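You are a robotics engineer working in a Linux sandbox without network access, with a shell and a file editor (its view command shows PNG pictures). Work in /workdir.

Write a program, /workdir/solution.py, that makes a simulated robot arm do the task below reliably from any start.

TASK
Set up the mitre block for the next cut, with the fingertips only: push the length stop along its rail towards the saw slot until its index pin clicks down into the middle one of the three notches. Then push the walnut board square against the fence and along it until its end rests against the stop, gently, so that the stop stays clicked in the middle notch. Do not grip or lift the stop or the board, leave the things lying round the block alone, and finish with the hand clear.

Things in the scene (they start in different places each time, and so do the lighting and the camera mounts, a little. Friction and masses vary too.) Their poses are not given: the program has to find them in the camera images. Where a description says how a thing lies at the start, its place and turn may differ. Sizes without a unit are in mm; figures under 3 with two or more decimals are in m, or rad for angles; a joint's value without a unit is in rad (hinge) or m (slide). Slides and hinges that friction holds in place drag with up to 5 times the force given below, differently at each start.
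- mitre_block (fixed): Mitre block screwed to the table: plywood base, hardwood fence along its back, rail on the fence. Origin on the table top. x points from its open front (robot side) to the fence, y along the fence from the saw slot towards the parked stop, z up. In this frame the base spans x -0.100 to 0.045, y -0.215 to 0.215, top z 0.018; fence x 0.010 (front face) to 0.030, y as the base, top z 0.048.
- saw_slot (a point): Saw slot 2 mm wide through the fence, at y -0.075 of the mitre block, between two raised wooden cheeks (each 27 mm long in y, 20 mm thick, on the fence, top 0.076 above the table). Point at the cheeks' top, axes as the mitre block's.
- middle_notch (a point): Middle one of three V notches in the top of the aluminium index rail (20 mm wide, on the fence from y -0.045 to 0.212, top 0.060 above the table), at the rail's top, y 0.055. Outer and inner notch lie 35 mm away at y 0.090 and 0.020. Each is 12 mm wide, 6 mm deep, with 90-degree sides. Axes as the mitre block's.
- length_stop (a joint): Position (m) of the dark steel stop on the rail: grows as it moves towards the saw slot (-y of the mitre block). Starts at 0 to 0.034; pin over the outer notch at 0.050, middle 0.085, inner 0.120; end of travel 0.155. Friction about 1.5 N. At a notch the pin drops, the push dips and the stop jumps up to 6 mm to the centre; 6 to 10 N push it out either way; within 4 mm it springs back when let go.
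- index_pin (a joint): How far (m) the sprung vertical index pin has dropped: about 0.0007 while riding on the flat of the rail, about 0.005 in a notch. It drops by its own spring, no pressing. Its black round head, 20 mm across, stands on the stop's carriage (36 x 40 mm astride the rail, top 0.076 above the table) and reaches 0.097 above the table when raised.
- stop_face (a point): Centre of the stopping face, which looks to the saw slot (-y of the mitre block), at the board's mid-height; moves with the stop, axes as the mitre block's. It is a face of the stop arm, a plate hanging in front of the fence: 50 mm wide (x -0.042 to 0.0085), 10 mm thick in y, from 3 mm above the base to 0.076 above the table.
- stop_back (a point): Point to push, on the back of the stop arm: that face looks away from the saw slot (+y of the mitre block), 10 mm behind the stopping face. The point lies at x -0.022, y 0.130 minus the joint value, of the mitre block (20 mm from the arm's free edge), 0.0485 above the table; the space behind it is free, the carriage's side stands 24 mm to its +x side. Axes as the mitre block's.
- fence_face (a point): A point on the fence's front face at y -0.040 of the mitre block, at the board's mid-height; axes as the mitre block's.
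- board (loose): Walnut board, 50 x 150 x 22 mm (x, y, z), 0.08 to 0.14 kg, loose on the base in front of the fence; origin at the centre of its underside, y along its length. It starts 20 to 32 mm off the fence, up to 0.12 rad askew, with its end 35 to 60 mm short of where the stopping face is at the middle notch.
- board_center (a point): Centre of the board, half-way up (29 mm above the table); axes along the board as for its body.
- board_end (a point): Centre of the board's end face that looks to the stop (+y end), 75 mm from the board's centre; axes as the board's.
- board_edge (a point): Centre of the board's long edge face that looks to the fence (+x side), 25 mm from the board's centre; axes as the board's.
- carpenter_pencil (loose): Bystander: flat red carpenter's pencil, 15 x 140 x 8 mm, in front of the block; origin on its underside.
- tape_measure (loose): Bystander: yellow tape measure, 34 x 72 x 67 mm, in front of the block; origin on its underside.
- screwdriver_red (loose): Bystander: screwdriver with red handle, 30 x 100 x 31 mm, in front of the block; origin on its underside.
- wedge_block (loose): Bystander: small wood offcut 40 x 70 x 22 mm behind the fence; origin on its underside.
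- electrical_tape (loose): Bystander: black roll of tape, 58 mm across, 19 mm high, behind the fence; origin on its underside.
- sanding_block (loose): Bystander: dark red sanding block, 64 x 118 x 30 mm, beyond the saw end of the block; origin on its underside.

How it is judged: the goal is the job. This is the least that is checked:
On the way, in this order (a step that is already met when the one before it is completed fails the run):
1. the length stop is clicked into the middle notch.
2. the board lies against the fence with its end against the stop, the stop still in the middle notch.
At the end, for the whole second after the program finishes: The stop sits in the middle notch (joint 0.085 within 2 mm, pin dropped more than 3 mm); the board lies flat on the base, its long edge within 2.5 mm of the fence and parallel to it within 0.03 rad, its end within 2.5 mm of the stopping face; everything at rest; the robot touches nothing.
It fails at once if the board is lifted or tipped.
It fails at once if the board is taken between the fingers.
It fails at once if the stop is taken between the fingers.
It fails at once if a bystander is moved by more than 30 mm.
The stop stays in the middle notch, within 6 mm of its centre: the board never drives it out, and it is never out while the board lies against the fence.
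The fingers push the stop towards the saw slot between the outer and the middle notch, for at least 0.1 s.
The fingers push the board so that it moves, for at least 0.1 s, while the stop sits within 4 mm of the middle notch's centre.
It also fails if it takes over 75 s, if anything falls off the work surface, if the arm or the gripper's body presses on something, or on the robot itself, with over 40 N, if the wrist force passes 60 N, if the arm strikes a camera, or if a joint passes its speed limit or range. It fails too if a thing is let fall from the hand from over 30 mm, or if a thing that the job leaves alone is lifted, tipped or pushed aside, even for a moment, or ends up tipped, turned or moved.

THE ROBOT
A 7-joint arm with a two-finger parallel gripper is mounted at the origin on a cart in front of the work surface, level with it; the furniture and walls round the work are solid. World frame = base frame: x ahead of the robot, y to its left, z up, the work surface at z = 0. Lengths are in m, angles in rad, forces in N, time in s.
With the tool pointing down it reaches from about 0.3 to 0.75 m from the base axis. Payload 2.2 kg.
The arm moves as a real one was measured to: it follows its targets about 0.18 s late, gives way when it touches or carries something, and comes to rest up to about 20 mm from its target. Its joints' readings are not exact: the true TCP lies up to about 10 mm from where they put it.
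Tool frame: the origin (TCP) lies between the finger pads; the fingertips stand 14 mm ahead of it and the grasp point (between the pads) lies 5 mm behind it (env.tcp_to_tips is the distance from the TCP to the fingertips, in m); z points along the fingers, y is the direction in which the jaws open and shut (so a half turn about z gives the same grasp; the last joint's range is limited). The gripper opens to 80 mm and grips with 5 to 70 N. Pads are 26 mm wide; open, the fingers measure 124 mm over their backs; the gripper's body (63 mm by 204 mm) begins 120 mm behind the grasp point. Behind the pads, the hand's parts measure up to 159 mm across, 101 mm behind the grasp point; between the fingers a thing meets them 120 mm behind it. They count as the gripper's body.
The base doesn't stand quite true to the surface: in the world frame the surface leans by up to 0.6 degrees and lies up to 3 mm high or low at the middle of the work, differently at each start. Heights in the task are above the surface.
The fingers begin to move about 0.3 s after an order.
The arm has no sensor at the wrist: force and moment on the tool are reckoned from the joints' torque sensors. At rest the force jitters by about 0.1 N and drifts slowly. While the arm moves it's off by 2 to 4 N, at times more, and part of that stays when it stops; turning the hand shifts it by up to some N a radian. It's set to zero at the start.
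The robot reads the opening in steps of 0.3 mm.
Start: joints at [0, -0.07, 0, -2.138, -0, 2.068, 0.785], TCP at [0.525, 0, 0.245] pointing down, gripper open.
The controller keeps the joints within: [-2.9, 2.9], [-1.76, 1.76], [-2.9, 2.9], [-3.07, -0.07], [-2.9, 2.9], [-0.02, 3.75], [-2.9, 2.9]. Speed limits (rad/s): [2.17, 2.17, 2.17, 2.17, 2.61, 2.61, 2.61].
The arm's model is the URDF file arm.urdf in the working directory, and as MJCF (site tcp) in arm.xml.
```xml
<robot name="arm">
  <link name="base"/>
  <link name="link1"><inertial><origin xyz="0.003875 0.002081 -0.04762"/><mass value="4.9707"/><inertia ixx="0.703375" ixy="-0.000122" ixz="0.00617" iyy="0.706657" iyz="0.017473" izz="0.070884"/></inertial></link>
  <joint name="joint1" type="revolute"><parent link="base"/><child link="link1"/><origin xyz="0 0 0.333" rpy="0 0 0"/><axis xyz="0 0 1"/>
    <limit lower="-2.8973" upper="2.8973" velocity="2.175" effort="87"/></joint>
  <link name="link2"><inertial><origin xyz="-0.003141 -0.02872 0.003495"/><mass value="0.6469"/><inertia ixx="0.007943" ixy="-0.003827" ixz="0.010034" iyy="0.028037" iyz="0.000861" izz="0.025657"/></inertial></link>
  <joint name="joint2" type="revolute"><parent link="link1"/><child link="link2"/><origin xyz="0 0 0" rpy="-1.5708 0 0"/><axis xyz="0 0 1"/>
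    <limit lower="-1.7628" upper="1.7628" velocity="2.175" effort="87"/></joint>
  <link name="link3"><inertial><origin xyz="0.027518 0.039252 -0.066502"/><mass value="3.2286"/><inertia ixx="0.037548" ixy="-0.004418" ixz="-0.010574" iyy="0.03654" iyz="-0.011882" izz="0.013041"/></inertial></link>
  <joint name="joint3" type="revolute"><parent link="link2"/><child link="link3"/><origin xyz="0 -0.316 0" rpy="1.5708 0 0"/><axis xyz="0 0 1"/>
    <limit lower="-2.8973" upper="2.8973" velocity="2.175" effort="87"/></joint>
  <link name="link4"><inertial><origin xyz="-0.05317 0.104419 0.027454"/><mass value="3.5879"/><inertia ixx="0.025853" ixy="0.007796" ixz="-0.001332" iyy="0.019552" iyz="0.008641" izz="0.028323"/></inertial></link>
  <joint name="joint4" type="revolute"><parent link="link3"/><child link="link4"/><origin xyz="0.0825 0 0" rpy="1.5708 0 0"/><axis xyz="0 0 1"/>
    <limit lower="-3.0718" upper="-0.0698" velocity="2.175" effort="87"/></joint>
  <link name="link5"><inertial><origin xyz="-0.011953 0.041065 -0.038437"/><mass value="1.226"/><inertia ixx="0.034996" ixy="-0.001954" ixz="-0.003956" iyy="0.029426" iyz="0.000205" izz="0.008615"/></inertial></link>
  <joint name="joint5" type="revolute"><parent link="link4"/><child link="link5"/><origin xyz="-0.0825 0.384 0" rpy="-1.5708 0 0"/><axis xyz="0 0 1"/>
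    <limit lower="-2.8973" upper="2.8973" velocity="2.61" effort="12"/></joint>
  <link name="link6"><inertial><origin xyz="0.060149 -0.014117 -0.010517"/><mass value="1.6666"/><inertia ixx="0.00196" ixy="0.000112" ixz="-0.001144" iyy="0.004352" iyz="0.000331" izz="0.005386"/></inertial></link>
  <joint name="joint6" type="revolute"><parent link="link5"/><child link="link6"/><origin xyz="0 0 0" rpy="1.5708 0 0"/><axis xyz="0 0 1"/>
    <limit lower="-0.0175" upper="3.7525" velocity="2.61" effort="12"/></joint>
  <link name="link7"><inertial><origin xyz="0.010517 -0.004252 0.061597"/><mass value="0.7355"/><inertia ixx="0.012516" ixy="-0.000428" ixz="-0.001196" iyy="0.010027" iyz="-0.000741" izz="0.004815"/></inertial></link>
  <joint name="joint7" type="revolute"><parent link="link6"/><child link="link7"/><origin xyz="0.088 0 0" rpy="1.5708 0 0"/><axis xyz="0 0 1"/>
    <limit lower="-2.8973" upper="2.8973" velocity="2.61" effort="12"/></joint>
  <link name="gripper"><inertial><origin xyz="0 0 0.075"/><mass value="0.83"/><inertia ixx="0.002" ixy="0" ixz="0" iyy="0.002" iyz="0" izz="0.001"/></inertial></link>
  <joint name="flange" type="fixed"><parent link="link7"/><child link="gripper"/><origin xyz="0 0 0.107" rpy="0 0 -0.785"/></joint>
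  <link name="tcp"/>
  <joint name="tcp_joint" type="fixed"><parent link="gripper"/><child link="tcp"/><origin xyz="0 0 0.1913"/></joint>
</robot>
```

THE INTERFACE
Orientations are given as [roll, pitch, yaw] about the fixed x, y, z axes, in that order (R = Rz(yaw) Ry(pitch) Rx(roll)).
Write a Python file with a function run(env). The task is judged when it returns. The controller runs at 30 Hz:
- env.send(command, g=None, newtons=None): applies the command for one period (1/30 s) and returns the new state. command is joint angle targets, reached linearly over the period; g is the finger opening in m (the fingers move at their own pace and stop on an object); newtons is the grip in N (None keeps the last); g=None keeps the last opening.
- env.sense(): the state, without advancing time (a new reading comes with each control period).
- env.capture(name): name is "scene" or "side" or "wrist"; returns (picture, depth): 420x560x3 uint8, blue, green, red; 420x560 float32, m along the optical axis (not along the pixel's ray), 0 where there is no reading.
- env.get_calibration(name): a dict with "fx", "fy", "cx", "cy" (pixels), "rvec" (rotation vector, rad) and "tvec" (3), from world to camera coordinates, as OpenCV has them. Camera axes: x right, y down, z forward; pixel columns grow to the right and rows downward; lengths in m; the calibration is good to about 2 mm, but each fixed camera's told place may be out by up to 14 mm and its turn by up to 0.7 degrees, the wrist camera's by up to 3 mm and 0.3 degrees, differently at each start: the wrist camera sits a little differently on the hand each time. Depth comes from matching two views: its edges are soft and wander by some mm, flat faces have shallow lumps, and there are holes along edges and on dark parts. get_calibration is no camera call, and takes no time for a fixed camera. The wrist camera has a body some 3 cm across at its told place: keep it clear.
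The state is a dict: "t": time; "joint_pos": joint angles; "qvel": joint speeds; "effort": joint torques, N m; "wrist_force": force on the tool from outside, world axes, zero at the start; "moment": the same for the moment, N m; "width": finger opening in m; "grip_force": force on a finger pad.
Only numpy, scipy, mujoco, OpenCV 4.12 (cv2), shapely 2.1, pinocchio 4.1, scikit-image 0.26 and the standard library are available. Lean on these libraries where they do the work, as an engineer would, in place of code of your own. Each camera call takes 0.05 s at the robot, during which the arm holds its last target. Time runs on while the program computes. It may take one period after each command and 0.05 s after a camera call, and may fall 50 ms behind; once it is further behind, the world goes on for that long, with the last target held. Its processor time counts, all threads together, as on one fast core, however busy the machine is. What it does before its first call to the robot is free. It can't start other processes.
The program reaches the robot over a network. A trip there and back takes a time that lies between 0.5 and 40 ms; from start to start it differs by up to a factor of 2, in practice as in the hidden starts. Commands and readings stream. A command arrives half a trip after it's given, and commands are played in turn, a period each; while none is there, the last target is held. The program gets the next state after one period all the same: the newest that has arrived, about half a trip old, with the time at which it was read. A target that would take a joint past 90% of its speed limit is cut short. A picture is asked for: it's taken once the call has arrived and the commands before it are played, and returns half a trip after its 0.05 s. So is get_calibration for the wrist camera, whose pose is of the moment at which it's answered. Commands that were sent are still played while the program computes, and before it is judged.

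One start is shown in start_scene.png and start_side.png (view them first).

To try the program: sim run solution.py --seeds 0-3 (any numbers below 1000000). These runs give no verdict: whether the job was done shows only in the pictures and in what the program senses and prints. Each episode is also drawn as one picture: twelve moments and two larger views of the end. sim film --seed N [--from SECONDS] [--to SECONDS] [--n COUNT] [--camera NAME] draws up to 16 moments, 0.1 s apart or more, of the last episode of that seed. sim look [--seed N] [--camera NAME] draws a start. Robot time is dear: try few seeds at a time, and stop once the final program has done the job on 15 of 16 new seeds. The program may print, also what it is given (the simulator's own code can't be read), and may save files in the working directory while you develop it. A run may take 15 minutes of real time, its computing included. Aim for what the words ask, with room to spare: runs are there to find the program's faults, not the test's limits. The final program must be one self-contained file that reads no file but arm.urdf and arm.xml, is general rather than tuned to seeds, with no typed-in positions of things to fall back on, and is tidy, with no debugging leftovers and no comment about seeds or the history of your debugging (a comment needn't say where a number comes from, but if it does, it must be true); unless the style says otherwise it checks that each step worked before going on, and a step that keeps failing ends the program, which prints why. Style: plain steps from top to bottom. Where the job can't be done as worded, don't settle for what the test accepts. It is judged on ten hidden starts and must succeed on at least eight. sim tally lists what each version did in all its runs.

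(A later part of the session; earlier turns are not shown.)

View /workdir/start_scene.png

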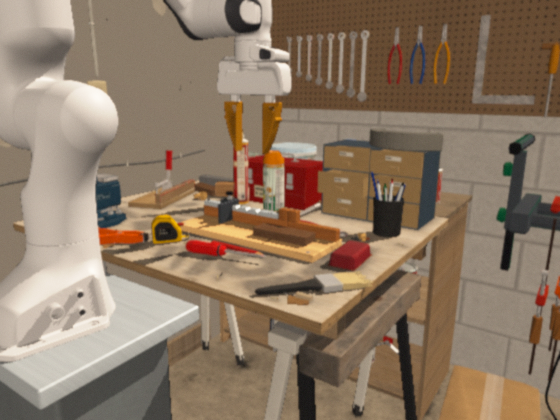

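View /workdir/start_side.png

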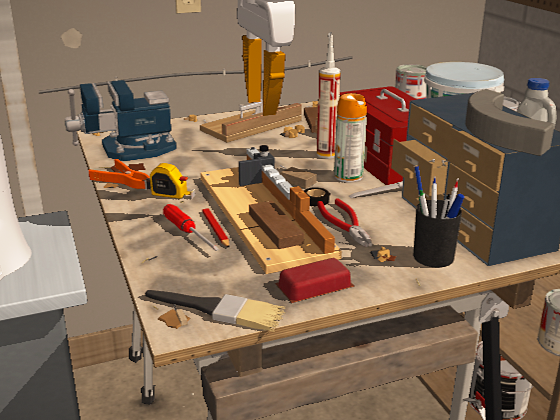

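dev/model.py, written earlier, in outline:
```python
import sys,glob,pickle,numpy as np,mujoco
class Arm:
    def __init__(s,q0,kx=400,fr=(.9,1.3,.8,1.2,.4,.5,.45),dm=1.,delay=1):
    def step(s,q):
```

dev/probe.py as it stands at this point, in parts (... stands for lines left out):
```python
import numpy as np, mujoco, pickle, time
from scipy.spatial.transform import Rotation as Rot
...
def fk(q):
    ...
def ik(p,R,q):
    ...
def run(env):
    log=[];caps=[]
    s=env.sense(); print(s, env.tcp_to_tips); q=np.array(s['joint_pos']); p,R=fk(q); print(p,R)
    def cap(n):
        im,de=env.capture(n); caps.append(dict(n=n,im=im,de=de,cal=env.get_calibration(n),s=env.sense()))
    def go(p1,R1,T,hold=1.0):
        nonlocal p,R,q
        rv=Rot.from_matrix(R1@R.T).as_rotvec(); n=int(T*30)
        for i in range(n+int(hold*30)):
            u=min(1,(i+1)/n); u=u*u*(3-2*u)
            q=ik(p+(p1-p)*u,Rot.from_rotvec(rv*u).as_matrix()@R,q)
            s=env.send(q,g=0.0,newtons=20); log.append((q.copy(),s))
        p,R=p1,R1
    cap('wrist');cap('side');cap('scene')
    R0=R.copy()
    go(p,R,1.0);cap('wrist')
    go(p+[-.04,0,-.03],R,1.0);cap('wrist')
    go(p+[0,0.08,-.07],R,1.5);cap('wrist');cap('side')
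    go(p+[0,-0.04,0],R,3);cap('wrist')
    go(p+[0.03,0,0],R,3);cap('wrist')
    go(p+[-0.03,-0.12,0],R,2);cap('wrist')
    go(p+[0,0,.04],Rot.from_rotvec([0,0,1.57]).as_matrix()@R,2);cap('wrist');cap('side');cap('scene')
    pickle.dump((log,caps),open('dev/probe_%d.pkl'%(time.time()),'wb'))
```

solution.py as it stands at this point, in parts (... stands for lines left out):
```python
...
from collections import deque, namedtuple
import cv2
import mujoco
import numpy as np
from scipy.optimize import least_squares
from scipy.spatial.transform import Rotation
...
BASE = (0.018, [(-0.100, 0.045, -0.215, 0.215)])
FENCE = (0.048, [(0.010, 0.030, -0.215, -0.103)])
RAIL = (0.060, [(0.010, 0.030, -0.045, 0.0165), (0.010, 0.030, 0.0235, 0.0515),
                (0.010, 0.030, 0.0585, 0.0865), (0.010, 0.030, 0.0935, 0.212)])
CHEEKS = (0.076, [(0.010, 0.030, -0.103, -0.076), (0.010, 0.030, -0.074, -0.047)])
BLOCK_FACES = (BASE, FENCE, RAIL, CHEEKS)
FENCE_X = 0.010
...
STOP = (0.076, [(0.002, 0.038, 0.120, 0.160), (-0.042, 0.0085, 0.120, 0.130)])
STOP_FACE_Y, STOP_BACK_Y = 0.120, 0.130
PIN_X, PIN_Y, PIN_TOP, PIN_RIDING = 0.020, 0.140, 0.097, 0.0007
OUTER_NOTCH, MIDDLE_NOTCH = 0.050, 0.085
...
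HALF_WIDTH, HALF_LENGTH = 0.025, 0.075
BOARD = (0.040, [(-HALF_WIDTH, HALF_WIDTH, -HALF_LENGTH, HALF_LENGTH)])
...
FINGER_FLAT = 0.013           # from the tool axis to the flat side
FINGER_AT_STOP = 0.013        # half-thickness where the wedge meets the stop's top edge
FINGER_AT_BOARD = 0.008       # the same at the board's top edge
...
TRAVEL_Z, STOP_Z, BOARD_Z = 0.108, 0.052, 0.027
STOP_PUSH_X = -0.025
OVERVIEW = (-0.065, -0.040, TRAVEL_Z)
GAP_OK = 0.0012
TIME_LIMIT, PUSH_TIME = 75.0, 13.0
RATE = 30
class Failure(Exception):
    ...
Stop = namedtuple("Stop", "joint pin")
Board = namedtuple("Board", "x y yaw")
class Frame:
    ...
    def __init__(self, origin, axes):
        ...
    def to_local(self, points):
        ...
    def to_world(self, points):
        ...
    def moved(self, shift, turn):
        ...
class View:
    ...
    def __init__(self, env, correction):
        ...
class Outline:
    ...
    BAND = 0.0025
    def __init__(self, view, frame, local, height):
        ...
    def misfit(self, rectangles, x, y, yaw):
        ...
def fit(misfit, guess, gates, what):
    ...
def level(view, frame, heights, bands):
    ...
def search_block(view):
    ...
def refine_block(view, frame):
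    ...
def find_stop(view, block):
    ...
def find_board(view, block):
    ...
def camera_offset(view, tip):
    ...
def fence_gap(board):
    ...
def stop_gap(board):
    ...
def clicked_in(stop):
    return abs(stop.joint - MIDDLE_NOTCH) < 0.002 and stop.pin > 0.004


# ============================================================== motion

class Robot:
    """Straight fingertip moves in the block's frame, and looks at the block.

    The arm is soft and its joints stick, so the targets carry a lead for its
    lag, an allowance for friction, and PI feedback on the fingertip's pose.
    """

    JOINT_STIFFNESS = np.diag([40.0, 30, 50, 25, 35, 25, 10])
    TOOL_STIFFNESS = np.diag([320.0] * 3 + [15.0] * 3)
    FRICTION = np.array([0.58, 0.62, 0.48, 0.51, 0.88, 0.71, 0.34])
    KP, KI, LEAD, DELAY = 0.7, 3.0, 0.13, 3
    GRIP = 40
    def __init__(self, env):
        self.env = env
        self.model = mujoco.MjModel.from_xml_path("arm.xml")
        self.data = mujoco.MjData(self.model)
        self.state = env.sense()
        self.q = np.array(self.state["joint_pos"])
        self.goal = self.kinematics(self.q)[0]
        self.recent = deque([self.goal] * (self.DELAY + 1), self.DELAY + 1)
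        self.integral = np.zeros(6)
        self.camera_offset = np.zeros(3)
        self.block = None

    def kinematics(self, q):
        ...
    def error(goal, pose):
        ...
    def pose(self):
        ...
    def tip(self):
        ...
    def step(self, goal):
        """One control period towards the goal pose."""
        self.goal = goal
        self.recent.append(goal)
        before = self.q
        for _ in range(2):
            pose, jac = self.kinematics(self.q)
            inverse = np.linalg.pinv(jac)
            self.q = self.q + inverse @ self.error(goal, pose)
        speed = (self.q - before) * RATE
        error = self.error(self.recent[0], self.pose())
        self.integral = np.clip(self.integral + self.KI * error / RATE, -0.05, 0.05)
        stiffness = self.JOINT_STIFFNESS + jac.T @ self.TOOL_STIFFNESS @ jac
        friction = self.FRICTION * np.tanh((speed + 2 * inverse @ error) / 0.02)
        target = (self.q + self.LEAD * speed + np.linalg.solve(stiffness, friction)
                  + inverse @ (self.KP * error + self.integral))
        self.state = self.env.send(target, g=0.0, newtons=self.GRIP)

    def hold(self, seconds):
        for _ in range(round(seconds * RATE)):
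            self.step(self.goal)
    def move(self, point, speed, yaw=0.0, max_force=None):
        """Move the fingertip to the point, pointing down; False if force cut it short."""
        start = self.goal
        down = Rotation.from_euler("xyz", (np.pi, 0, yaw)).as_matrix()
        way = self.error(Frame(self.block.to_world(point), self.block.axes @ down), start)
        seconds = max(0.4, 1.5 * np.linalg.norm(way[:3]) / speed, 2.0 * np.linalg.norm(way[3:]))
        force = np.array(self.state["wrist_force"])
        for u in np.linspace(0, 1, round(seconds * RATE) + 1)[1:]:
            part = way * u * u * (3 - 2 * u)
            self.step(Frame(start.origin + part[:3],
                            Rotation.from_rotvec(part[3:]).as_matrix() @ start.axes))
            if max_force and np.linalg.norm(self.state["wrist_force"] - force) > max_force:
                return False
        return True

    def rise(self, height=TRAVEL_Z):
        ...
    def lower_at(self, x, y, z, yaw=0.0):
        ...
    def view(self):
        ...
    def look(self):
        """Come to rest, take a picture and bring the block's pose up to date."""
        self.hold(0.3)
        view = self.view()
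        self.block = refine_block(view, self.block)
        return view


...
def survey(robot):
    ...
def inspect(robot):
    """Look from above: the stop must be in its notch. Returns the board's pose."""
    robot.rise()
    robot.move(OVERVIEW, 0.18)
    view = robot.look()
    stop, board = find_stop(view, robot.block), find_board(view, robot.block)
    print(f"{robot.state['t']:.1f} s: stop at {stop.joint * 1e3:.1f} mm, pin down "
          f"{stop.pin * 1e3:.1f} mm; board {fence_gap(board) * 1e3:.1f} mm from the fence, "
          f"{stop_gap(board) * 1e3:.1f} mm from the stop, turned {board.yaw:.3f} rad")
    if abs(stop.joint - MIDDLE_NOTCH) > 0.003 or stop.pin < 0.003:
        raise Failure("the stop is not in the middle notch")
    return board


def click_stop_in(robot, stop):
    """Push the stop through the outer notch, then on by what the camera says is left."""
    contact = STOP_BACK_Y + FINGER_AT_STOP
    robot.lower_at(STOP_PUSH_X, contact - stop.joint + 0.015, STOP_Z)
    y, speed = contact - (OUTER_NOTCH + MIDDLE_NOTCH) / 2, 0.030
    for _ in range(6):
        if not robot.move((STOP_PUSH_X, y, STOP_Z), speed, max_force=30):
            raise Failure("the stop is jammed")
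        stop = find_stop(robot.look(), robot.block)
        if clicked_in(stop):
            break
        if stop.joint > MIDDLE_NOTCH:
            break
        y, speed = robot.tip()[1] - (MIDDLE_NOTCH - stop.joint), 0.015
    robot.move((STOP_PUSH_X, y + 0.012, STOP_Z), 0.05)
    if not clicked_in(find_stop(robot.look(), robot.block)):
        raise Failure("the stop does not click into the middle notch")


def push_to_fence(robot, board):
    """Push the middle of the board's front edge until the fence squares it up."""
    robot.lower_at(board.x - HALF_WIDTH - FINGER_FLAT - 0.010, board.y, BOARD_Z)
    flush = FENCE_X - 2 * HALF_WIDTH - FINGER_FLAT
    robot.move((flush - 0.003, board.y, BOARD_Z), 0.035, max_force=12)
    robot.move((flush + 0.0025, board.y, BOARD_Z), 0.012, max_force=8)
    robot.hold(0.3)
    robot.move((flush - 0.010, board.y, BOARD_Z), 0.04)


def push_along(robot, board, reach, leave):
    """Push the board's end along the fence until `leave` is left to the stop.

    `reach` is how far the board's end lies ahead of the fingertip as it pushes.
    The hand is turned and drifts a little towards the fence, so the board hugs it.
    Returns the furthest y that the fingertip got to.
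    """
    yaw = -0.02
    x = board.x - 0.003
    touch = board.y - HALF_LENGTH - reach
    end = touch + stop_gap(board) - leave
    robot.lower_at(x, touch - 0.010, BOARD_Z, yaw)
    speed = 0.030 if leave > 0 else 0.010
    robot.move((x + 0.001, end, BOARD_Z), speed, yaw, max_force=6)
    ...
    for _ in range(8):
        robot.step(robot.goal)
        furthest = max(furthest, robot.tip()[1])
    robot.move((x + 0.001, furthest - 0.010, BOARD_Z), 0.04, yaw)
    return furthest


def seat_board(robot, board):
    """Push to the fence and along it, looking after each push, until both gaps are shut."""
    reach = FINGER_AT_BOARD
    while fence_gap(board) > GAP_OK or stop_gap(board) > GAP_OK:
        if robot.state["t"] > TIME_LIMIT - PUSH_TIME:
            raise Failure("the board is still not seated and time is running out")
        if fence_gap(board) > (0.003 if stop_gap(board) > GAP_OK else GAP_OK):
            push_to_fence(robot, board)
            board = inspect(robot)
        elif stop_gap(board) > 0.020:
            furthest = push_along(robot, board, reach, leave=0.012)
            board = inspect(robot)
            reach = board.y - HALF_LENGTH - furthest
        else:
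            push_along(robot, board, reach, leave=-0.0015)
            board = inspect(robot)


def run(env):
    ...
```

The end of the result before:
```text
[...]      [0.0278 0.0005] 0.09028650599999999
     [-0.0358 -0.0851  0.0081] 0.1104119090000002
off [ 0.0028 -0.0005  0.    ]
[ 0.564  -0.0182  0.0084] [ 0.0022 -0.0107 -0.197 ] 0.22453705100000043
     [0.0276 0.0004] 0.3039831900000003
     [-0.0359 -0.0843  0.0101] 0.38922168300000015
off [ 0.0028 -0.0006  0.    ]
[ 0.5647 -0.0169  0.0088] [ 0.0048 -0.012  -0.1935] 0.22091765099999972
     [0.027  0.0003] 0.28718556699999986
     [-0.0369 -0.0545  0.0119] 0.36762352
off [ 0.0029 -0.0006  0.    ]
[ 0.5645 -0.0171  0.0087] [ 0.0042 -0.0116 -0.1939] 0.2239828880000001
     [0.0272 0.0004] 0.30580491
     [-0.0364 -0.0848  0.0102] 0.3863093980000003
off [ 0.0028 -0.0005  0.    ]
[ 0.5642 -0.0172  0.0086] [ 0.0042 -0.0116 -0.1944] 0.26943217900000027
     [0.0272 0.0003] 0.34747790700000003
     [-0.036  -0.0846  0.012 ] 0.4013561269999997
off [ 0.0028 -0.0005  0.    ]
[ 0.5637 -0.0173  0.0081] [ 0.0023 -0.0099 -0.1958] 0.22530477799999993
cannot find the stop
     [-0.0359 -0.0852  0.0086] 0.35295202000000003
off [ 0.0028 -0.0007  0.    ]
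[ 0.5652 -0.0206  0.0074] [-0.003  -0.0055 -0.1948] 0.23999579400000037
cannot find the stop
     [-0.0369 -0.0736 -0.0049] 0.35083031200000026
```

```bash
cd /workdir; cat > dev/wrap.txt <<'E'

_run = run
def run(env):
    import pickle, time
    log=[];caps=[];ev=[]
    st=Robot.step; vw=Robot.view
    def step(self,goal):
        st(self,goal)
        if self.block is not None:
            log.append(np.r_[self.state['t'],self.block.to_local(self.recent[0].origin),self.tip(),self.state['wrist_force']@self.block.axes,self.error(goal,self.pose())[3:],self.integral[:3]@self.block.axes])
    Robot.step=step
    class W:
        def __getattr__(s,n):return getattr(env,n)
        def capture(s,n):
            r=env.capture(n);caps.append(dict(im=r[0],de=r[1],s=env.sense()));return r
        def get_calibration(s,n):
            c=env.get_calibration(n);caps[-1]['cal']=c;return c
    fs=find_stop
    def f(v,b):
        r=fs(v,b);print('   t %.1f stop %.1f pin %.1f'%(env.sense()['t'],r[0]*1e3,r[1]*1e3),'tip',(log[-1][4:7]*1e3).round(1),'blk',(b.origin*1e3).round(1));return r
    globals()['find_stop']=f
    pa=push_along
    def g(r,b,reach,leave):
        print('   reach %.1f'%(reach*1e3),'cam',(r.camera_offset*1e3).round(1));return pa(r,b,reach,leave)
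    globals()['push_along']=g
    try:_run(W())
    finally:
        n='dev/rec_%d.pkl'%(time.time()*10%1e7);print(n);pickle.dump((np.array(log),caps),open(n,'wb'))
E
cat solution.py dev/wrap.txt > dev/try.py; sim run dev/try.py --seeds 0
```

```text
seed 0: ran (19.8 s, 0.67 s of it while the program computed)
  peaks (forces smoothed over 0.04 s; joint_speed as a share of its limit): {'wrist_N': 15.6, 'joint_speed': 0.21}
  printed:
       t 2.3 stop 28.0 pin 0.3 tip [-42.1  13.4 219.6] blk [566.8 -17.5   8.2]
       t 8.0 stop 83.6 pin 4.1 tip [-29.8  65.6  47. ] blk [566.7 -15.1   8.5]
       t 9.0 stop 83.9 pin 4.1 tip [-26.2  87.5  52.7] blk [566.9 -19.8   7.8]
       t 11.2 stop 84.9 pin 4.1 tip [-61.6 -37.3 109.1] blk [567.1 -14.1   7.5]
    11.0 s: stop at 84.9 mm, pin down 4.1 mm; board 21.9 mm from the fence, 45.3 mm from the stop, turned 0.014 rad
       t 17.6 stop 102.3 pin 4.2 tip [-61.6 -32.6 110.4] blk [569.3 -18.7   9.5]
    17.4 s: stop at 102.3 mm, pin down 4.2 mm; board -0.6 mm from the fence, 60.4 mm from the stop, turned -0.001 rad
    Stopped: the stop is not in the middle notch.
    dev/rec_2151848.pkl
seed 0 drawn, picture: /workdir/pics/film_2_0.png
1 run
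```

```bash
cd /workdir; cat > dev/pl.py <<'E'
import sys,pickle,numpy as np,cv2
np.set_printoptions(precision=1,suppress=True,linewidth=180)
L,caps=pickle.load(open(sys.argv[1],'rb'))
W=1500;rows=[]
def plot(Y,lim,name):
    im=np.full((240,W,3),255,'u1');t=L[:,0];X=(t/t[-1]*(W-1))
    for s in range(0,int(t[-1])+1,2):cv2.line(im,(int(s/t[-1]*W),0),(int(s/t[-1]*W),240),(220,)*3);cv2.putText(im,str(s),(int(s/t[-1]*W),235),0,.4,(0,0,0))
    for v in (-.5,0,.5):cv2.line(im,(0,int(120-v*120)),(W,int(120-v*120)),(200,)*3)
    for y,c in zip(Y.T,((0,0,255),(0,160,0),(255,0,0))):cv2.polylines(im,[np.c_[X,120-y/lim*120].astype('i4')],False,c)
    cv2.putText(im,name+' +-%g'%lim,(5,15),0,.5,(0,0,0));rows.append(im)
plot(L[:,4:7]*1e3,220,'tip');plot((L[:,4:7]-L[:,1:4])*1e3,10,'err');plot(L[:,7:10],16,'F');plot(L[:,10:13]*1e3,40,'rot');plot(L[:,13:16]*1e3,40,'I')
cv2.imwrite('dev/a.png',np.vstack(rows))
ims=[c['im'] for c in caps[2:]]
while len(ims)%3:ims.append(ims[0]*0)
cv2.imwrite('dev/b.png',np.vstack([np.hstack(ims[i:i+3]) for i in range(0,len(ims),3)]))
E
python dev/pl.py dev/rec_2151848.pkl
```

View /workdir/dev/a.png

View /workdir/dev/b.png

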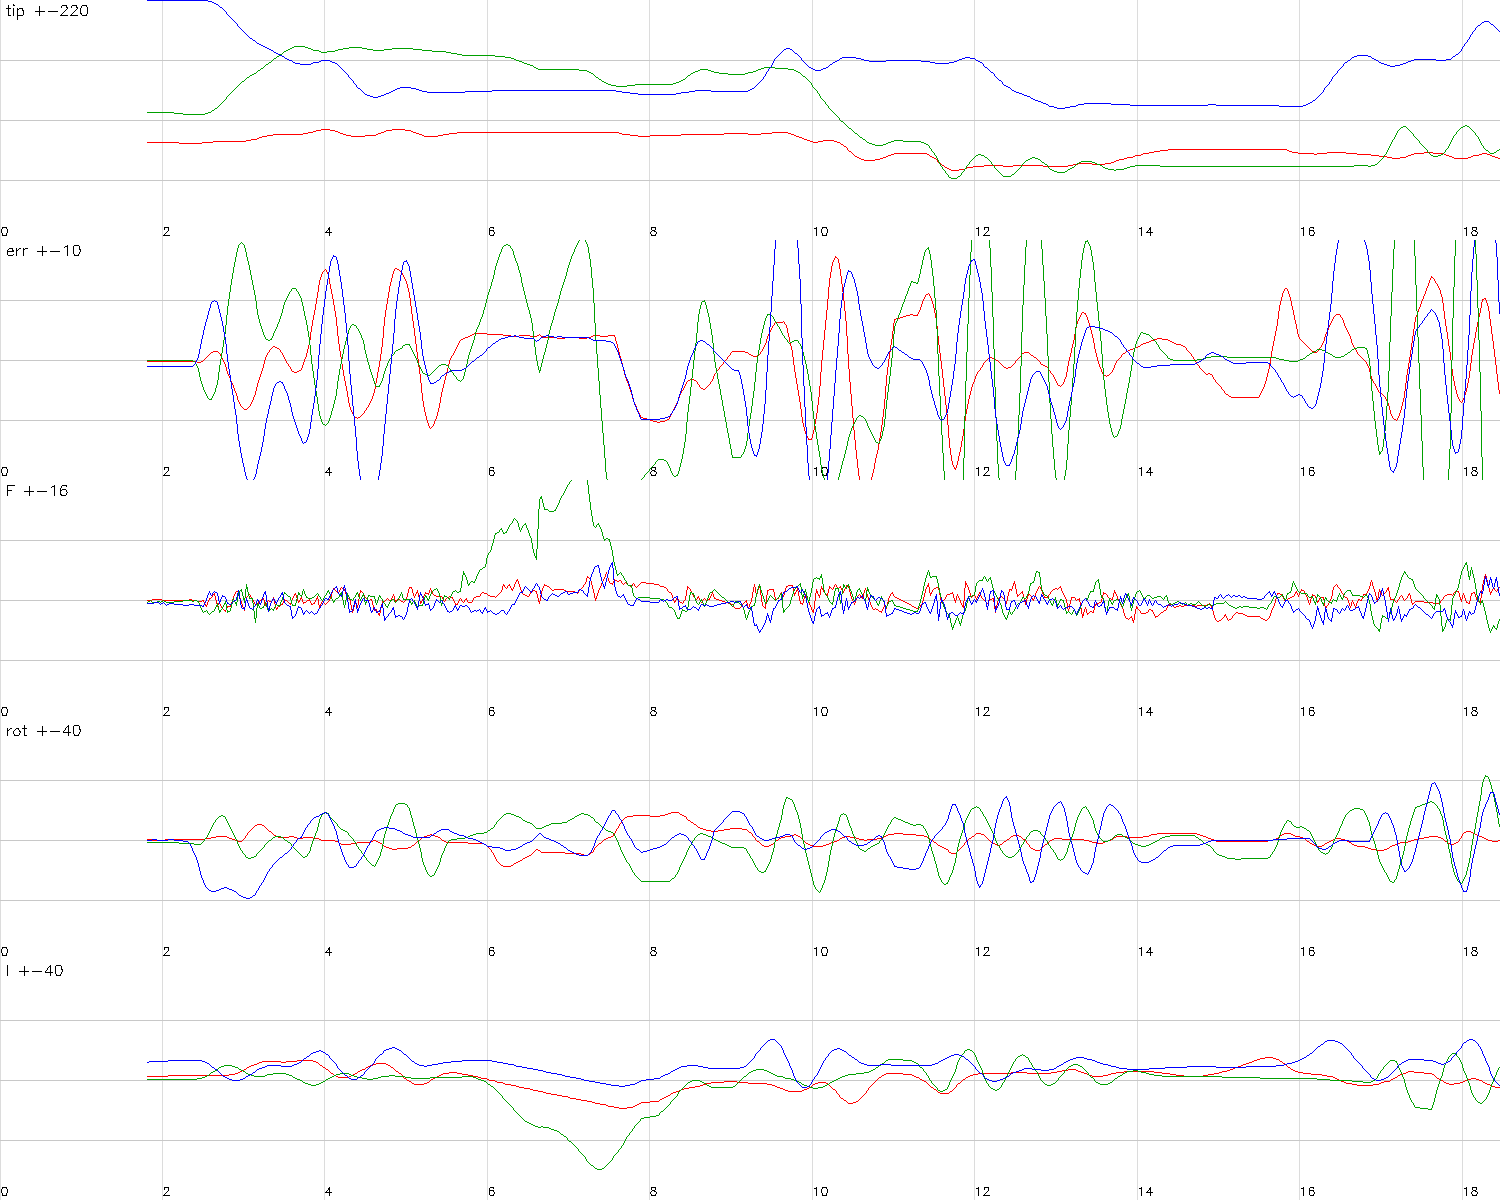

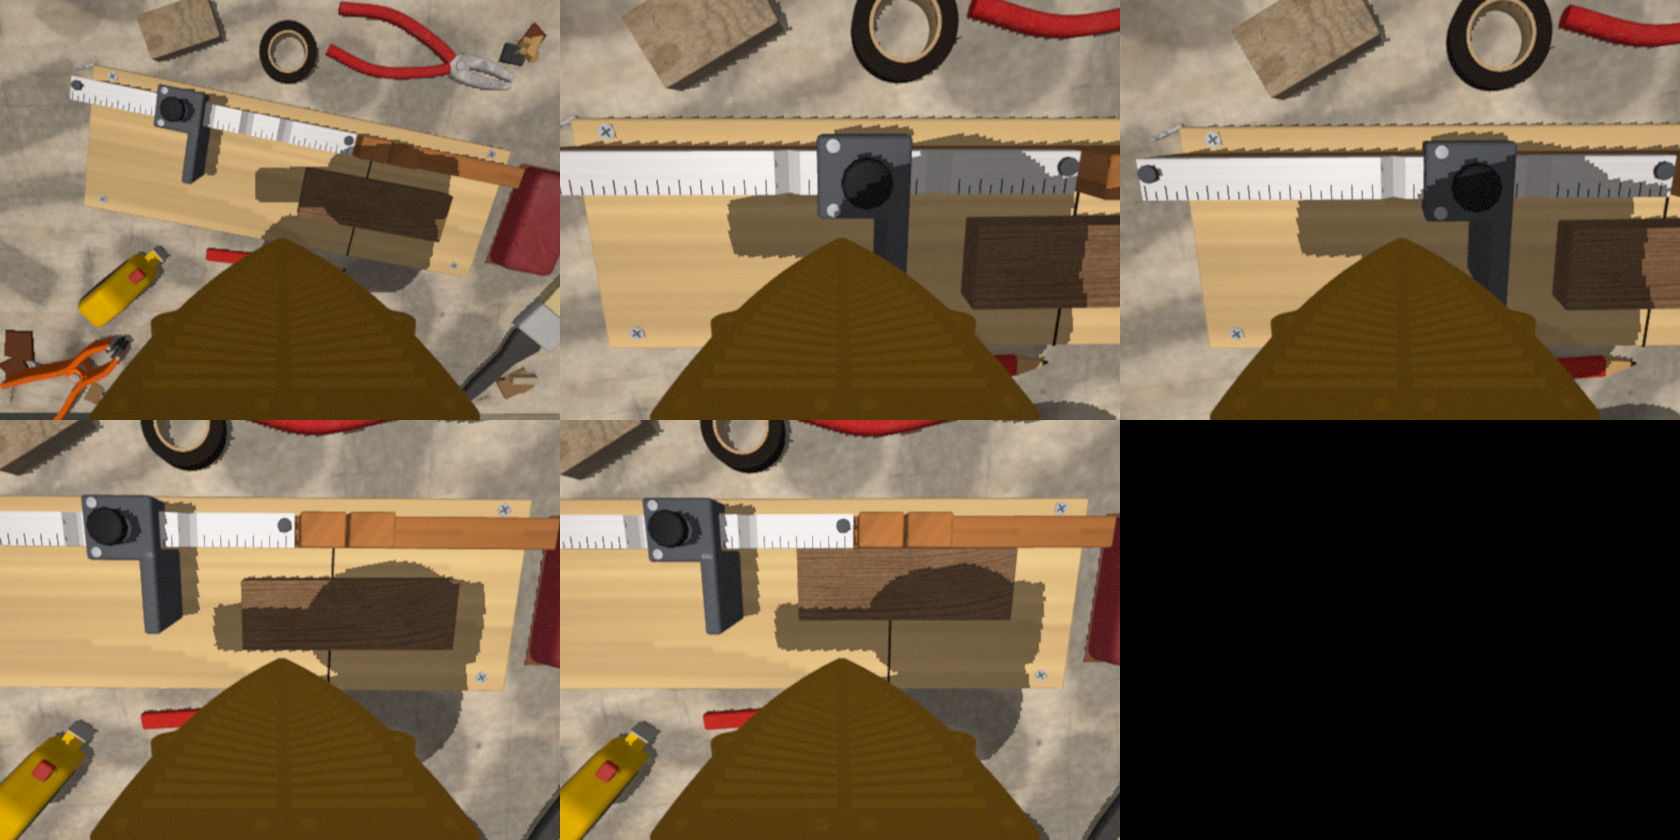

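```bash
cd /workdir; cat > dev/t2.py <<'E'
import sys;sys.path[:0]=['dev','.']
from model import Arm,pickle,np
import solution as S
np.set_printoptions(precision=1,suppress=True,linewidth=200)
FR=np.array([.72,.78,.6,.64,1.1,.89,.42])
class Env:
    tcp_to_tips=.014
    def __init__(s,fs,dl,dm=1.25):
        s.q=np.array([0,-.07,0,-2.138,0,2.068,.785]);s.a=Arm(s.q,320,FR*fs,dm,dl);s.t=0
    def sense(s):return dict(t=s.t,joint_pos=s.q,wrist_force=np.zeros(3))
    def send(s,c,**k):s.q=s.a.step(c+[0,.012,0,0,0,0,0]);s.t+=1/30;return s.sense()
if __name__=='__main__':
  L,caps=pickle.load(open('dev/rec_2151848.pkl','rb'))
  print(np.unique(np.diff(L[:,0]).round(3),return_counts=True))
  k=(L[:,0]>11.1)&(L[:,0]<14);print((L[k,5]-L[k,2])[::2]*1e3)
  for dl,dm in((2,1.25),(3,1.25),(2,1),(3,1)):
    r=S.Robot(Env(1,dl,dm));r.block=S.Frame((.567,-.017,.008),S.Rotation.from_euler('z',-.195).as_matrix())
    r.move(S.OVERVIEW,.05);r.hold(1);E=[];st=r.step
    def f(g):st(g);E.append(r.tip()-r.block.to_local(r.recent[0].origin))
    r.step=f;r.lower_at(-.084,-.085,.027);r.hold(.8);print(dl,dm,np.array(E)[::2,1]*1e3)
E
python dev/t2.py
```

```text
(array([0. , 0.2, 0.2, 0.2, 0.2]), array([468,   2,   1,   1,   1]))
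[  6.5   6.4   8.2   9.4   6.7  -0.5 -10.7 -20.2 -22.8 -15.9  -3.   10.9  20.2  21.   14.2   2.5  -9.6 -17.5 -18.2 -12.2  -1.8   8.8  15.4  15.5  10.    1.4  -6.8 -11.3 -10.8  -6.4   0.2   6.5   9.9
   9.3   6.    1.2  -3.5  -6.2  -6.3  -4.7  -2.1   0.5]
2 1.25 [ -0.   -0.1   1.1   2.5   1.6  -1.7  -7.  -12.6 -14.2 -11.   -5.3   0.4   4.    4.7   4.    2.7   1.3   0.4   0.   -0.1  -0.3  -0.4  -0.6  -0.8  -1.   -1.1  -1.1  -1.   -0.8  -0.7  -0.6  -0.5  -0.4
  -0.4  -0.3  -0.3  -0.2  -0.2  -0.2  -0.1  -0.1  -0.1]
3 1.25 [ -0.1  -0.1   2.6   6.7   8.1   5.2  -1.8 -12.  -19.4 -19.6 -15.   -7.3   0.7   6.7   9.1   8.4   5.9   2.5  -0.9  -3.3  -4.1  -4.   -3.3  -2.1  -1.   -0.1   0.1   0.1   0.1   0.2   0.2   0.3   0.4
   0.4   0.4   0.4   0.4   0.4   0.4   0.4   0.4   0.4]
2 1 [  0.   -0.1   1.    1.6  -0.4  -5.  -11.2 -16.7 -16.6 -10.6  -1.6   6.5  10.5   9.7   5.9   1.2  -2.5  -4.3  -4.2  -3.1  -1.4   0.3   1.1   1.1   1.    0.8   0.6   0.5   0.6   0.7   0.7   0.8   0.8
   0.8   0.8   0.8   0.8   0.8   0.8   0.8   0.8   0.8]
3 1 [ -0.1  -0.1   2.6   6.5   7.1   2.9  -5.5 -16.6 -23.2 -21.4 -13.6  -2.3   8.7  15.6  16.4  12.1   4.5  -3.5  -9.2 -11.1  -9.6  -5.7  -0.8   3.5   5.8   5.6   4.2   1.7  -0.7  -2.4  -2.8  -2.7  -2.5
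  -2.1  -1.6  -1.2  -0.9  -0.8  -0.8  -0.7  -0.7  -0.7]
```

```bash
cd /workdir; python - <<'E'
s=open('dev/probe.py').read()
a=s.index("    cap('wrist');cap('side');cap('scene')\n    R0")
s=s[:a]+"""    go(p+[-.02,-.03,-.07],R,1.2,.4)
    for dp,T in (([0,.06,0],.5),([0,-.06,0],.3),([-.05,0,0],.4),([.05,0,0],.7),([0,0,.05],.35),([0,0,-.05],.7),([0,-.02,0],.15),([0,.025,0],1.2),([-.02,0,.02],.15)):
        go(p+dp,R,T,.5)
    go(p,Rot.from_rotvec([.1,.1,.2]).as_matrix()@R,.5,.5)
    pickle.dump((log,caps),open('dev/id_%d.pkl'%(time.time()),'wb'))
"""
open('dev/probe2.py','w').write(s)
E
sim run dev/probe2.py --seeds 0-1 | grep -v '^  '
cat > dev/fit2.py <<'E'
import os;os.environ['OMP_NUM_THREADS']=os.environ['OPENBLAS_NUM_THREADS']='1'
import sys,glob,pickle,numpy as np,mujoco
class Arm:
    # x: kx,kr,kq,dx,dr,dq,delay(periods),tau, fr*7, bias*7
    def __init__(s,q0,x):
        s.m=mujoco.MjModel.from_xml_path('arm.xml');s.m.opt.gravity[:]=0;s.m.opt.timestep=1/300;s.m.dof_frictionloss[:]=x[8:15]
        s.m.dof_solimp[:,:2]=.9999;s.m.dof_solref[:,0]=.007;s.m.opt.integrator=3
        s.d=mujoco.MjData(s.m);s.d.qpos[:]=q0;s.x=x;s.buf=[np.array(q0)]*8;s.f=np.array(q0);s.ext=None
        s.Kq=np.diag([40,30,50,25,35,25,10.])*x[2];s.Kx=np.array([400*x[0]]*3+[15*x[1]]*3);s.m.dof_damping[:]=np.array([4,6,5,5,3,2,1.])*x[5];s.Dx=np.array([37*x[3]]*3+[2*x[4]]*3)
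    def step(s,q):
        s.buf=[np.array(q)]+s.buf[:-1];J=np.zeros((6,7));x=s.x
        for i in range(10):
            a=x[6]+1-(i+1)/10;k=int(a);a-=k;t=s.buf[k]*(1-a)+s.buf[k+1]*a
            s.f=s.f+(t-s.f)*(1-np.exp(-1/300/(x[7]*.03)))
            mujoco.mj_step1(s.m,s.d);mujoco.mj_jacSite(s.m,s.d,J[:3],J[3:],0);e=s.f-s.d.qpos
            s.d.qfrc_applied[:]=s.Kq@e+J.T@(s.Kx*(J@e)-s.Dx*(J@s.d.qvel))+s.d.qfrc_bias+x[15:22]
            if s.ext: s.d.qfrc_applied[:]+=J[:3].T@s.ext(s.d.site_xpos[0],J[:3]@s.d.qvel)
            mujoco.mj_step2(s.m,s.d)
        return s.d.qpos.copy()
def fit(fn):
    from scipy.optimize import least_squares
    log,caps=pickle.load(open(fn,'rb'))
    Q=np.array([l[0] for l in log]);M=np.array([l[1]['joint_pos'] for l in log])
    def f(x):
        a=Arm(M[0],x-np.r_[[0]*15,[3]*7]);return (np.array([a.step(q) for q in Q])-M).ravel()*1000
    r=least_squares(f,[1,1,1,1,1,1,2,1,.72,.78,.6,.64,1.1,.89,.42,3,3.8,3,3,3,3,3],diff_step=.02,max_nfev=20,bounds=(.02,5.5))
    x=r.x-np.r_[[0]*15,[3]*7];print(fn,x,r.fun.reshape(-1,7).std(0));np.save(fn[:-4]+'.npy',x)
if __name__=='__main__':
    np.set_printoptions(precision=2,suppress=True,linewidth=160)
    from multiprocessing import Pool
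    Pool(2).map(fit,sorted(glob.glob('dev/id_*.pkl')))
E
time python dev/fit2.py
```

```text
seed 0: ran (12.82 s)
seed 1: ran (12.81 s)
seed 0 drawn, picture: /workdir/pics/film_4_0.png
seed 1 drawn, picture: /workdir/pics/film_4_1.png
2 run

real	0m32.543s
user	0m32.385s
sys	0m0.124s
```

```bash
cd /workdir; ls dev; time python dev/fit2.py; ls dev/id*
```

```text
a.png
an.py
an2.py
an3.py
b.png
fit2.py
id_1799215266.npy
id_1799215266.pkl
model.py
pl.py
probe.py
probe2.py
probe_1799214537.pkl
rec_2151848.pkl
t2.py
try.py
tune.py
vt.py
wrap.txt
dev/id_1799215266.pkl [ 0.78  1.06  1.48  0.72  1.04  1.31  2.8   0.58  0.76  1.09  0.56  0.92  1.27  1.18  0.54 -0.25  1.67 -0.14 -0.98 -0.11 -0.22 -0.11] [0.56 1.13 0.66 1.85 0.13 1.   0.38]
dev/id_1799215266.npy
dev/id_1799215266.pkl

real	0m29.981s
user	0m29.858s
sys	0m0.108s
```

```bash
cd /workdir; python - <<'E'
s=open('solution.py').read()
a=s.index('    The arm is soft and its joints stick');b=s.index('    GRIP = 40')
s=s[:a]+'''    The arm acts like a soft spring with sticking joints. Its targets are set
    ahead by the stretch needed to overcome inertia, damping and friction, and
    slow integral feedback on the fingertip's pose takes up the rest.
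    """

    JOINT_STIFFNESS = np.diag([59.0, 44, 74, 37, 52, 37, 15])
    JOINT_DAMPING = np.diag([5.2, 7.9, 6.5, 6.5, 3.9, 2.6, 1.3])
    TOOL_STIFFNESS = np.diag([310.0] * 3 + [16.0] * 3)
    TOOL_DAMPING = np.diag([27.0] * 3 + [2.1] * 3)
    FRICTION = np.array([0.65, 0.90, 0.48, 0.78, 1.05, 1.00, 0.45])
    KI, LAM, V0 = 2.0, 1.0, 0.02
    DELAY = 4                 # periods from a target to the reading that shows it
    ACCELERATION = 0.5
'''+s[b:]
a=s.index('        speed = (self.q - before)');b=s.index('        self.state = self.env.send')
s=s[:a]+'''        speed = (self.q - before) * RATE
        inertia = np.zeros(7)
        mujoco.mj_crb(self.model, self.data)
        mujoco.mj_mulM(self.model, self.data, inertia, (speed - self.speed) * RATE)
        self.speed = speed
        error = self.error(self.recent[0], self.pose())
        self.integral = np.clip(self.integral + self.KI * error / RATE, -0.05, 0.05)
        torque = (inertia + (self.JOINT_DAMPING + jac.T @ self.TOOL_DAMPING @ jac) @ speed
                  + self.FRICTION * np.tanh((speed + self.LAM * inverse @ error) / self.V0))
        stiffness = self.JOINT_STIFFNESS + jac.T @ self.TOOL_STIFFNESS @ jac
        target = self.q + np.linalg.solve(stiffness, torque) + inverse @ self.integral
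'''+s[b:]
s=s.replace("        self.integral = np.zeros(6)\n","        self.speed = np.zeros(7)\n        self.integral = np.zeros(6)\n")
s=s.replace("""        seconds = max(0.4, 1.5 * np.linalg.norm(way[:3]) / speed, 2.0 * np.linalg.norm(way[3:]))
""","""        length, turn = np.linalg.norm(way[:3]), np.linalg.norm(way[3:])
        seconds = max(0.4, 1.9 * length / speed, np.sqrt(5.8 * length / self.ACCELERATION), 3 * turn)
""").replace("way * u * u * (3 - 2 * u)","way * u ** 3 * (10 - 15 * u + 6 * u * u)")
open('solution.py','w').write(s)
E
cat > dev/t3.py <<'E'
import sys;sys.path[:0]=['dev','.']
from fit2 import *
import solution as S
np.set_printoptions(precision=1,suppress=True,linewidth=200)
X=np.load(glob.glob('dev/id_*.npy')[0])
class Env:
    tcp_to_tips=.014
    def __init__(s,fs,dl):
        x=X.copy();x[8:15]*=fs;x[6]+=dl
        s.q=np.array([0,-.07,0,-2.138,0,2.068,.785]);s.a=Arm(s.q,x);s.t=0
    def sense(s):return dict(t=s.t,joint_pos=s.q,wrist_force=np.zeros(3))
    def send(s,c,**k):s.q=s.a.step(c);s.t+=1/30;return s.sense()
def mk(fs,dl):
    r=S.Robot(Env(fs,dl));r.block=S.Frame((.567,-.017,.008),S.Rotation.from_euler('z',-.195).as_matrix());return r
def trial(g):
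  res=[]
  for fs,dl in ((1,0),(.7,.6),(1.3,-.6)):
    S.Robot.KI,S.Robot.LAM,S.Robot.V0,S.Robot.DELAY=g
    r=mk(fs,dl);r.hold(1);E=[];st=r.step;out=[]
    def f(g):st(g);E.append(r.tip()-r.block.to_local(r.recent[0].origin))
    r.step=f
    for p,v in (((-.025,.13,.108),.22),((-.025,.13,.052),.12),((-.025,.08,.052),.04),((-.025,.06,.052),.02),((-.025,.07,.052),.05),((-.025,.07,.108),.15),(S.OVERVIEW,.22),((-.084,-.085,.108),.22),((-.084,-.085,.027),.12),((-.056,-.085,.027),.04),((-.05,-.085,.027),.012),((-.063,-.085,.027),.04),((-.063,-.085,.108),.15),((-.018,-.17,.108),.22),((-.018,-.17,.027),.12),((-.018,-.15,.027),.015)):
        E.clear();r.move(p,v);r.hold(.35);e=np.array(E)*1e3;out.append((abs(e).max(),abs(e[-1]).max(),abs(e[-1]-e[-2]).max()*30))
    res.append(np.r_[np.mean(out,0),np.max(out,0)])
  return g,np.array(res)
if __name__=='__main__':
  from multiprocessing import Pool
  for g,r in Pool(4).map(trial,[(2,1,.02,4),(2,0,.02,4),(2,2,.02,4),(1.2,1,.01,4),(1.2,2,.01,4),(2,1,.01,4),(3,1,.02,4),(2,1,.02,3),(1.5,3,.02,4),(1.5,1.5,.02,4),(1.5,1.5,.02,3),(1,1,.005,4)]):print(g,*r)
E
python dev/t3.py
```

```text
(2, 1, 0.02, 4) [3.6 1.2 1.2 7.3 3.7 4.2] [3.5 1.7 2.8 5.7 2.8 8.5] [4.9 1.6 2.4 9.3 4.9 5.9]
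(2, 0, 0.02, 4) [3.5 1.5 0.8 7.  3.5 4.1] [3.5 2.  1.9 6.2 3.8 5.2] [5.1 2.1 2.5 9.2 5.  7.3]
(2, 2, 0.02, 4) [3.6 1.1 1.1 7.1 3.6 2.6] [ 3.4  1.3  4.1  5.7  2.3 10.7] [4.8 1.4 2.4 9.4 4.7 7.4]
(1.2, 1, 0.01, 4) [3.1 0.9 0.2 7.2 2.  1.5] [2.9 1.5 2.2 4.7 2.5 9.2] [ 4.3  1.4  1.  10.   4.6  3.2]
(1.2, 2, 0.01, 4) [3.1 0.8 0.2 7.4 1.9 1.3] [ 2.9  0.9  4.9  4.8  1.6 14.8] [ 4.2  1.4  1.2 10.1  4.3  4. ]
(2, 1, 0.01, 4) [3.4 1.1 0.7 6.8 2.4 2.2] [ 3.3  1.3  5.   5.7  2.3 16.4] [4.6 1.4 2.1 9.1 4.4 5.3]
(3, 1, 0.02, 4) [4.6 1.6 3.3 7.7 3.6 8. ] [ 4.6  1.6  7.9  8.   2.9 15.5] [ 5.2  1.4  4.   8.8  4.2 15.5]
(2, 1, 0.02, 3) [4.6 3.  3.1 7.3 5.4 9.6] [ 5.4  2.8  8.8  9.2  5.1 21. ] [3.8 2.  1.9 6.6 4.6 6.9]
(1.5, 3, 0.02, 4) [3.5 1.  0.6 7.3 3.3 2.2] [ 3.   1.   3.9  4.9  1.9 11.2] [4.6 1.4 1.8 9.9 4.7 5.5]
(1.5, 1.5, 0.02, 4) [3.5 1.1 0.5 7.3 3.5 2.2] [3.1 1.6 1.9 4.8 2.6 7.9] [4.7 1.5 1.9 9.8 5.1 4.3]
(1.5, 1.5, 0.02, 3) [3.8 2.6 1.  5.4 4.8 3.5] [ 4.6  2.5  6.2  7.4  4.7 14.8] [3.4 1.7 1.6 6.5 4.9 4.5]
(1, 1, 0.005, 4) [2.9 0.7 0.1 7.6 1.4 1.1] [ 2.7  1.   5.2  4.9  2.  13.3] [ 4.   1.3  0.9 10.2  3.8  3.3]
```

```bash
cd /workdir; python - <<'E'
import pickle,numpy as np
np.set_printoptions(precision=1,suppress=True,linewidth=200)
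L,_=pickle.load(open('dev/rec_2151848.pkl','rb'))
for r in L[(L[:,0]>5.3)&(L[:,0]<7.9)][::3]:print('%.2f'%r[0],r[4:7]*1e3,r[7:10])
s=open('solution.py').read()
s=s.replace("    KI, LAM, V0 = 2.0, 1.0, 0.02\n","    KI = 1.2\n")
s=s.replace("np.tanh((speed + self.LAM * inverse @ error) / self.V0)","np.tanh((speed + self.KI * inverse @ error) / 0.01)")
s=s.replace("        self.integral = np.zeros(6)\n","        self.integral = np.zeros(6)\n        self.soft_axis = np.zeros(3)      # no feedback along this direction\n")
s=s.replace("self.pose())\n        self.integral = np.clip","self.pose())\n        error[:3] -= self.soft_axis * (self.soft_axis @ error[:3])\n        self.integral = np.clip")
a=s.index('    def move(');b=s.index('    def view(')
s=s[:a]+'''    def glide(self, goal, speed=0.25, max_force=None):
        """Move smoothly to the goal pose."""
        start = self.goal
        way = self.error(goal, start)
        length, turn = np.linalg.norm(way[:3]), np.linalg.norm(way[3:])
        seconds = max(0.4, 1.9 * length / speed, np.sqrt(5.8 * length / self.ACCELERATION), 3 * turn)
        force = np.array(self.state["wrist_force"])
        for u in np.linspace(0, 1, round(seconds * RATE) + 1)[1:]:
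            part = way * u ** 3 * (10 - 15 * u + 6 * u * u)
            self.step(Frame(start.origin + part[:3],
                            Rotation.from_rotvec(part[3:]).as_matrix() @ start.axes))
            if max_force and np.linalg.norm(self.state["wrist_force"] - force) > max_force:
                raise Failure("the fingers ran into something")

    def move(self, point, yaw=0.0, **limits):
        """Move the fingertip to the point, with the hand pointing down."""
        down = Rotation.from_euler("xyz", (np.pi, 0, yaw)).as_matrix()
        self.glide(Frame(self.block.to_world(point), self.block.axes @ down), **limits)

    def rise(self, height=TRAVEL_Z):
        lift = height - self.block.to_local(self.goal.origin)[2]
        self.glide(Frame(self.goal.origin + lift * self.block.axes[:, 2], self.goal.axes))

    def lower_at(self, x, y, z, yaw=0.0):
        """Travel to above the point and come straight down on it."""
        self.move((x, y, TRAVEL_Z), yaw)
        self.move((x, y, z), yaw, speed=0.13, max_force=12)
        self.hold(0.2)

    def push(self, end, stretch, back_off):
        """Push straight on to the end point, slowing as it nears, then back off.

        The goal may run past the end by `stretch` and no more, which limits the
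        force. Returns the point at which the fingertip stopped.
        """
        end = self.block.to_world(end)
        axis = end - self.goal.origin
        axis /= np.linalg.norm(axis)
        self.soft_axis, speed = axis, 0.0
        while (left := (end - self.pose().origin) @ axis) > 0:
            if (self.goal.origin - end) @ axis > stretch:
                break
            speed = min(speed + 0.15 / RATE, np.clip(2.0 * left, 0.005, 0.030))
            self.step(Frame(self.goal.origin + axis * speed / RATE, self.goal.axes))
        self.hold(0.2)
        reached = self.pose().origin
        back = (self.goal.origin - reached) @ axis + back_off
        self.glide(Frame(self.goal.origin - axis * back, self.goal.axes))
        self.soft_axis = np.zeros(3)
        return self.block.to_local(reached)

'''+s[b:]
s=s.replace('''        self.hold(0.3)
        view = self.view()
''','''        self.hold(0.2)
        for _ in range(10):
            before = self.pose().origin
            self.hold(0.1)
            if np.linalg.norm(self.pose().origin - before) < 0.0002:
                break
        view = self.view()
''')
s=s.replace("robot.move(OVERVIEW, 0.18)","robot.move(OVERVIEW)").replace("stop.pin > 0.004","stop.pin > 0.0035")
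a=s.index('def click_stop_in');b=s.index('def seat_board')
s=s[:a]+'''def click_stop_in(robot, stop):
    """Push the stop through the outer notch, then on by what the camera says is left."""
    contact = STOP_BACK_Y + FINGER_AT_STOP
    robot.lower_at(STOP_PUSH_X, contact - stop.joint + 0.014, STOP_Z)
    y = contact - OUTER_NOTCH - 0.013
    for _ in range(5):
        reached = robot.push((STOP_PUSH_X, y, STOP_Z), stretch=0.030, back_off=0.005)
        stop = find_stop(robot.look(), robot.block)
        if clicked_in(stop):
            return
        if stop.joint > MIDDLE_NOTCH:
            raise Failure("the stop went past the middle notch")
        y = reached[1] - 0.85 * (MIDDLE_NOTCH - stop.joint)
    raise Failure("the stop does not click into the middle notch")


def push_to_fence(robot, board):
    """Push the middle of the board's front edge until the fence squares it up."""
    robot.lower_at(board.x - HALF_WIDTH - FINGER_FLAT - 0.010, board.y, BOARD_Z)
    flush = FENCE_X - 2 * HALF_WIDTH - FINGER_FLAT
    robot.push((flush + 0.002, board.y, BOARD_Z), stretch=0.004, back_off=0.010)


def push_along(robot, board, reach, leave):
    """Push the board's end along the fence until `leave` is left to the stop.

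    `reach` is how far the board's end lies ahead of the fingertip as it pushes.
    The hand is turned and drifts a little towards the fence, so the board hugs it.
    Returns the y at which the fingertip stopped.
    """
    x = board.x - 0.003
    touch = board.y - HALF_LENGTH - reach
    robot.lower_at(x, touch - 0.010, BOARD_Z, yaw=-0.02)
    end = (x + 0.001, touch + stop_gap(board) - leave, BOARD_Z)
    return robot.push(end, stretch=0.0025, back_off=0.008)[1]


'''+s[b:]
s=s.replace("leave=-0.0015","leave=-0.0007")
open('solution.py','w').write(s)
w=open('dev/wrap.txt').read()
w=w.replace("    try:_run","""    pu=Robot.push
    def p(r,end,**k):
        n=len(log);o=pu(r,end,**k);A=np.array(log[n:]);F=A[:,7:10]-A[0,7:10];print('   push end',(np.array(end)*1e3).round(1),'reached',(o*1e3).round(1),'Fmax',abs(F).max(0).round(1),'zmin %.1f'%(np.array(log[n-15:])[:,6].min()*1e3));return o
    Robot.push=p
    try:_run""").replace("(time.time()*10%1e7)","(abs(env.get_calibration('side')['tvec'][0])*1e6)")
open('dev/wrap.txt','w').write(w)
E
cat solution.py dev/wrap.txt > dev/try.py; sim run dev/try.py --seeds 0
```

```text
5.31 [-30.7 126.5  50.1] [ 1.6  0.7 -1.4]
5.41 [-28.9 125.8  50.4] [ 0.5  0.9 -0.3]
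5.51 [-25.9 124.1  51. ] [ 0.3  0.4 -1.6]
5.61 [-24.2 121.2  51.1] [-0.6  1.3 -0.8]
5.71 [-23.2 118.8  51.2] [-0.3  3.8 -0.9]
5.81 [-22.9 118.9  51.8] [-0.4  2.5 -1.7]
5.91 [-22.8 118.3  52.3] [ 0.4  3.9 -1.3]
6.01 [-22.9 117.8  52.9] [ 0.8  5.9 -1.7]
6.11 [-22.9 117.3  53.5] [ 0.3  8.8 -1.9]
6.21 [-22.9 116.2  53.8] [ 2.   8.8 -1.5]
6.31 [-23.  112.9  54. ] [ 1.2 10.4 -0.6]
6.41 [-23.  107.9  53.9] [1.5 9.2 1. ]
6.51 [-23.  102.1  53.8] [0.5 9.1 1.4]
6.61 [-23.1  95.   53.6] [1.1 5.4 2.2]
6.71 [-23.1  92.6  54. ] [ 2.  12.   0.1]
6.81 [-23.1  92.6  53.9] [ 1.3 11.8  0.9]
6.91 [-23.2  92.4  53.9] [ 1.4 13.5  0.8]
7.01 [-23.2  92.2  53.9] [ 1.2 15.3  0.8]
7.11 [-23.2  91.9  53.9] [ 0.9 17.3  1. ]
7.21 [-23.2  90.4  53.9] [ 2.2 18.2  0.7]
7.31 [-23.   84.2  53.6] [ 1.2 10.   4. ]
7.41 [-23.   72.8  53.6] [2.1 9.2 2.7]
7.51 [-23.   64.9  53.5] [2.3 8.  4.3]
7.61 [-23.8  62.3  52.8] [2.4 3.2 0.5]
7.71 [-26.4  61.8  50.7] [2.3 2.6 0.1]
7.81 [-28.4  63.8  48.6] [ 2.1  0.6 -0.7]
seed 0: ran (40.5 s, 0.9 s of it while the program computed)
  peaks (forces smoothed over 0.04 s; joint_speed as a share of its limit): {'wrist_N': 15.33, 'joint_speed': 0.23}
  printed:
       t 2.4 stop 27.6 pin 0.2 tip [-42.3  10.3 218.2] blk [566.9 -17.6   8.1]
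       push end [-25.  80.  52.] reached [-22.4  75.7  54.5] Fmax [ 3.  17.9  7.8] zmin 45.2
       t 9.0 stop 68.1 pin 0.3 tip [-31.9  80.6  44.6] blk [566.9 -15.9   8.5]
       push end [-25.   61.4  52. ] reached [-24.9  58.3  52.2] Fmax [ 3.3 11.7  3.8] zmin 44.2
       t 12.1 stop 84.8 pin 4.4 tip [-24.8  61.9  50.7] blk [566.9 -15.7   8.4]
       t 14.5 stop 85.7 pin 4.4 tip [-68.3 -39.8 107.6] blk [567.  -16.5   8.3]
    14.4 s: stop at 85.7 mm, pin down 4.4 mm; board 21.9 mm from the fence, 45.2 mm from the stop, turned 0.011 rad
       push end [-51.  -85.2  27. ] reached [-53.7 -85.9  26.7] Fmax [5.3 4.3 2.4] zmin 26.1
       t 22.1 stop 85.6 pin 4.5 tip [-66.5 -40.1 107.3] blk [567.  -16.5   8.3]
    21.9 s: stop at 85.6 mm, pin down 4.5 mm; board -0.5 mm from the fence, 45.0 mm from the stop, turned -0.002 rad
       reach 8.0 cam [ 2.9 -0.6  0. ]
       push end [ -16.4 -135.    27. ] reached [ -15.8 -134.1   26.6] Fmax [3.1 5.9 3.5] zmin 26.4
       t 30.3 stop 86.0 pin 4.4 tip [-67.5 -40.8 107.9] blk [567.  -16.3   8.3]
    30.2 s: stop at 86.0 mm, pin down 4.4 mm; board -0.6 mm from the fence, 10.3 mm from the stop, turned 0.003 rad
       reach 8.8 cam [ 2.9 -0.6  0. ]
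       push end [ -16.2 -123.1   27. ] reached [ -16.1 -124.3   26.4] Fmax [2.8 3.2 3.7] zmin 26.4
       t 38.1 stop 85.8 pin 4.5 tip [-67.5 -40.6 107.9] blk [567.  -16.3   8.3]
    37.9 s: stop at 85.8 mm, pin down 4.5 mm; board -0.7 mm from the fence, 0.1 mm from the stop, turned -0.000 rad
    Done: the stop is in the middle notch, the board against the fence and the stop.
    dev/rec_491231.pkl
seed 0 drawn, picture: /workdir/pics/film_5_0.png
1 run
```

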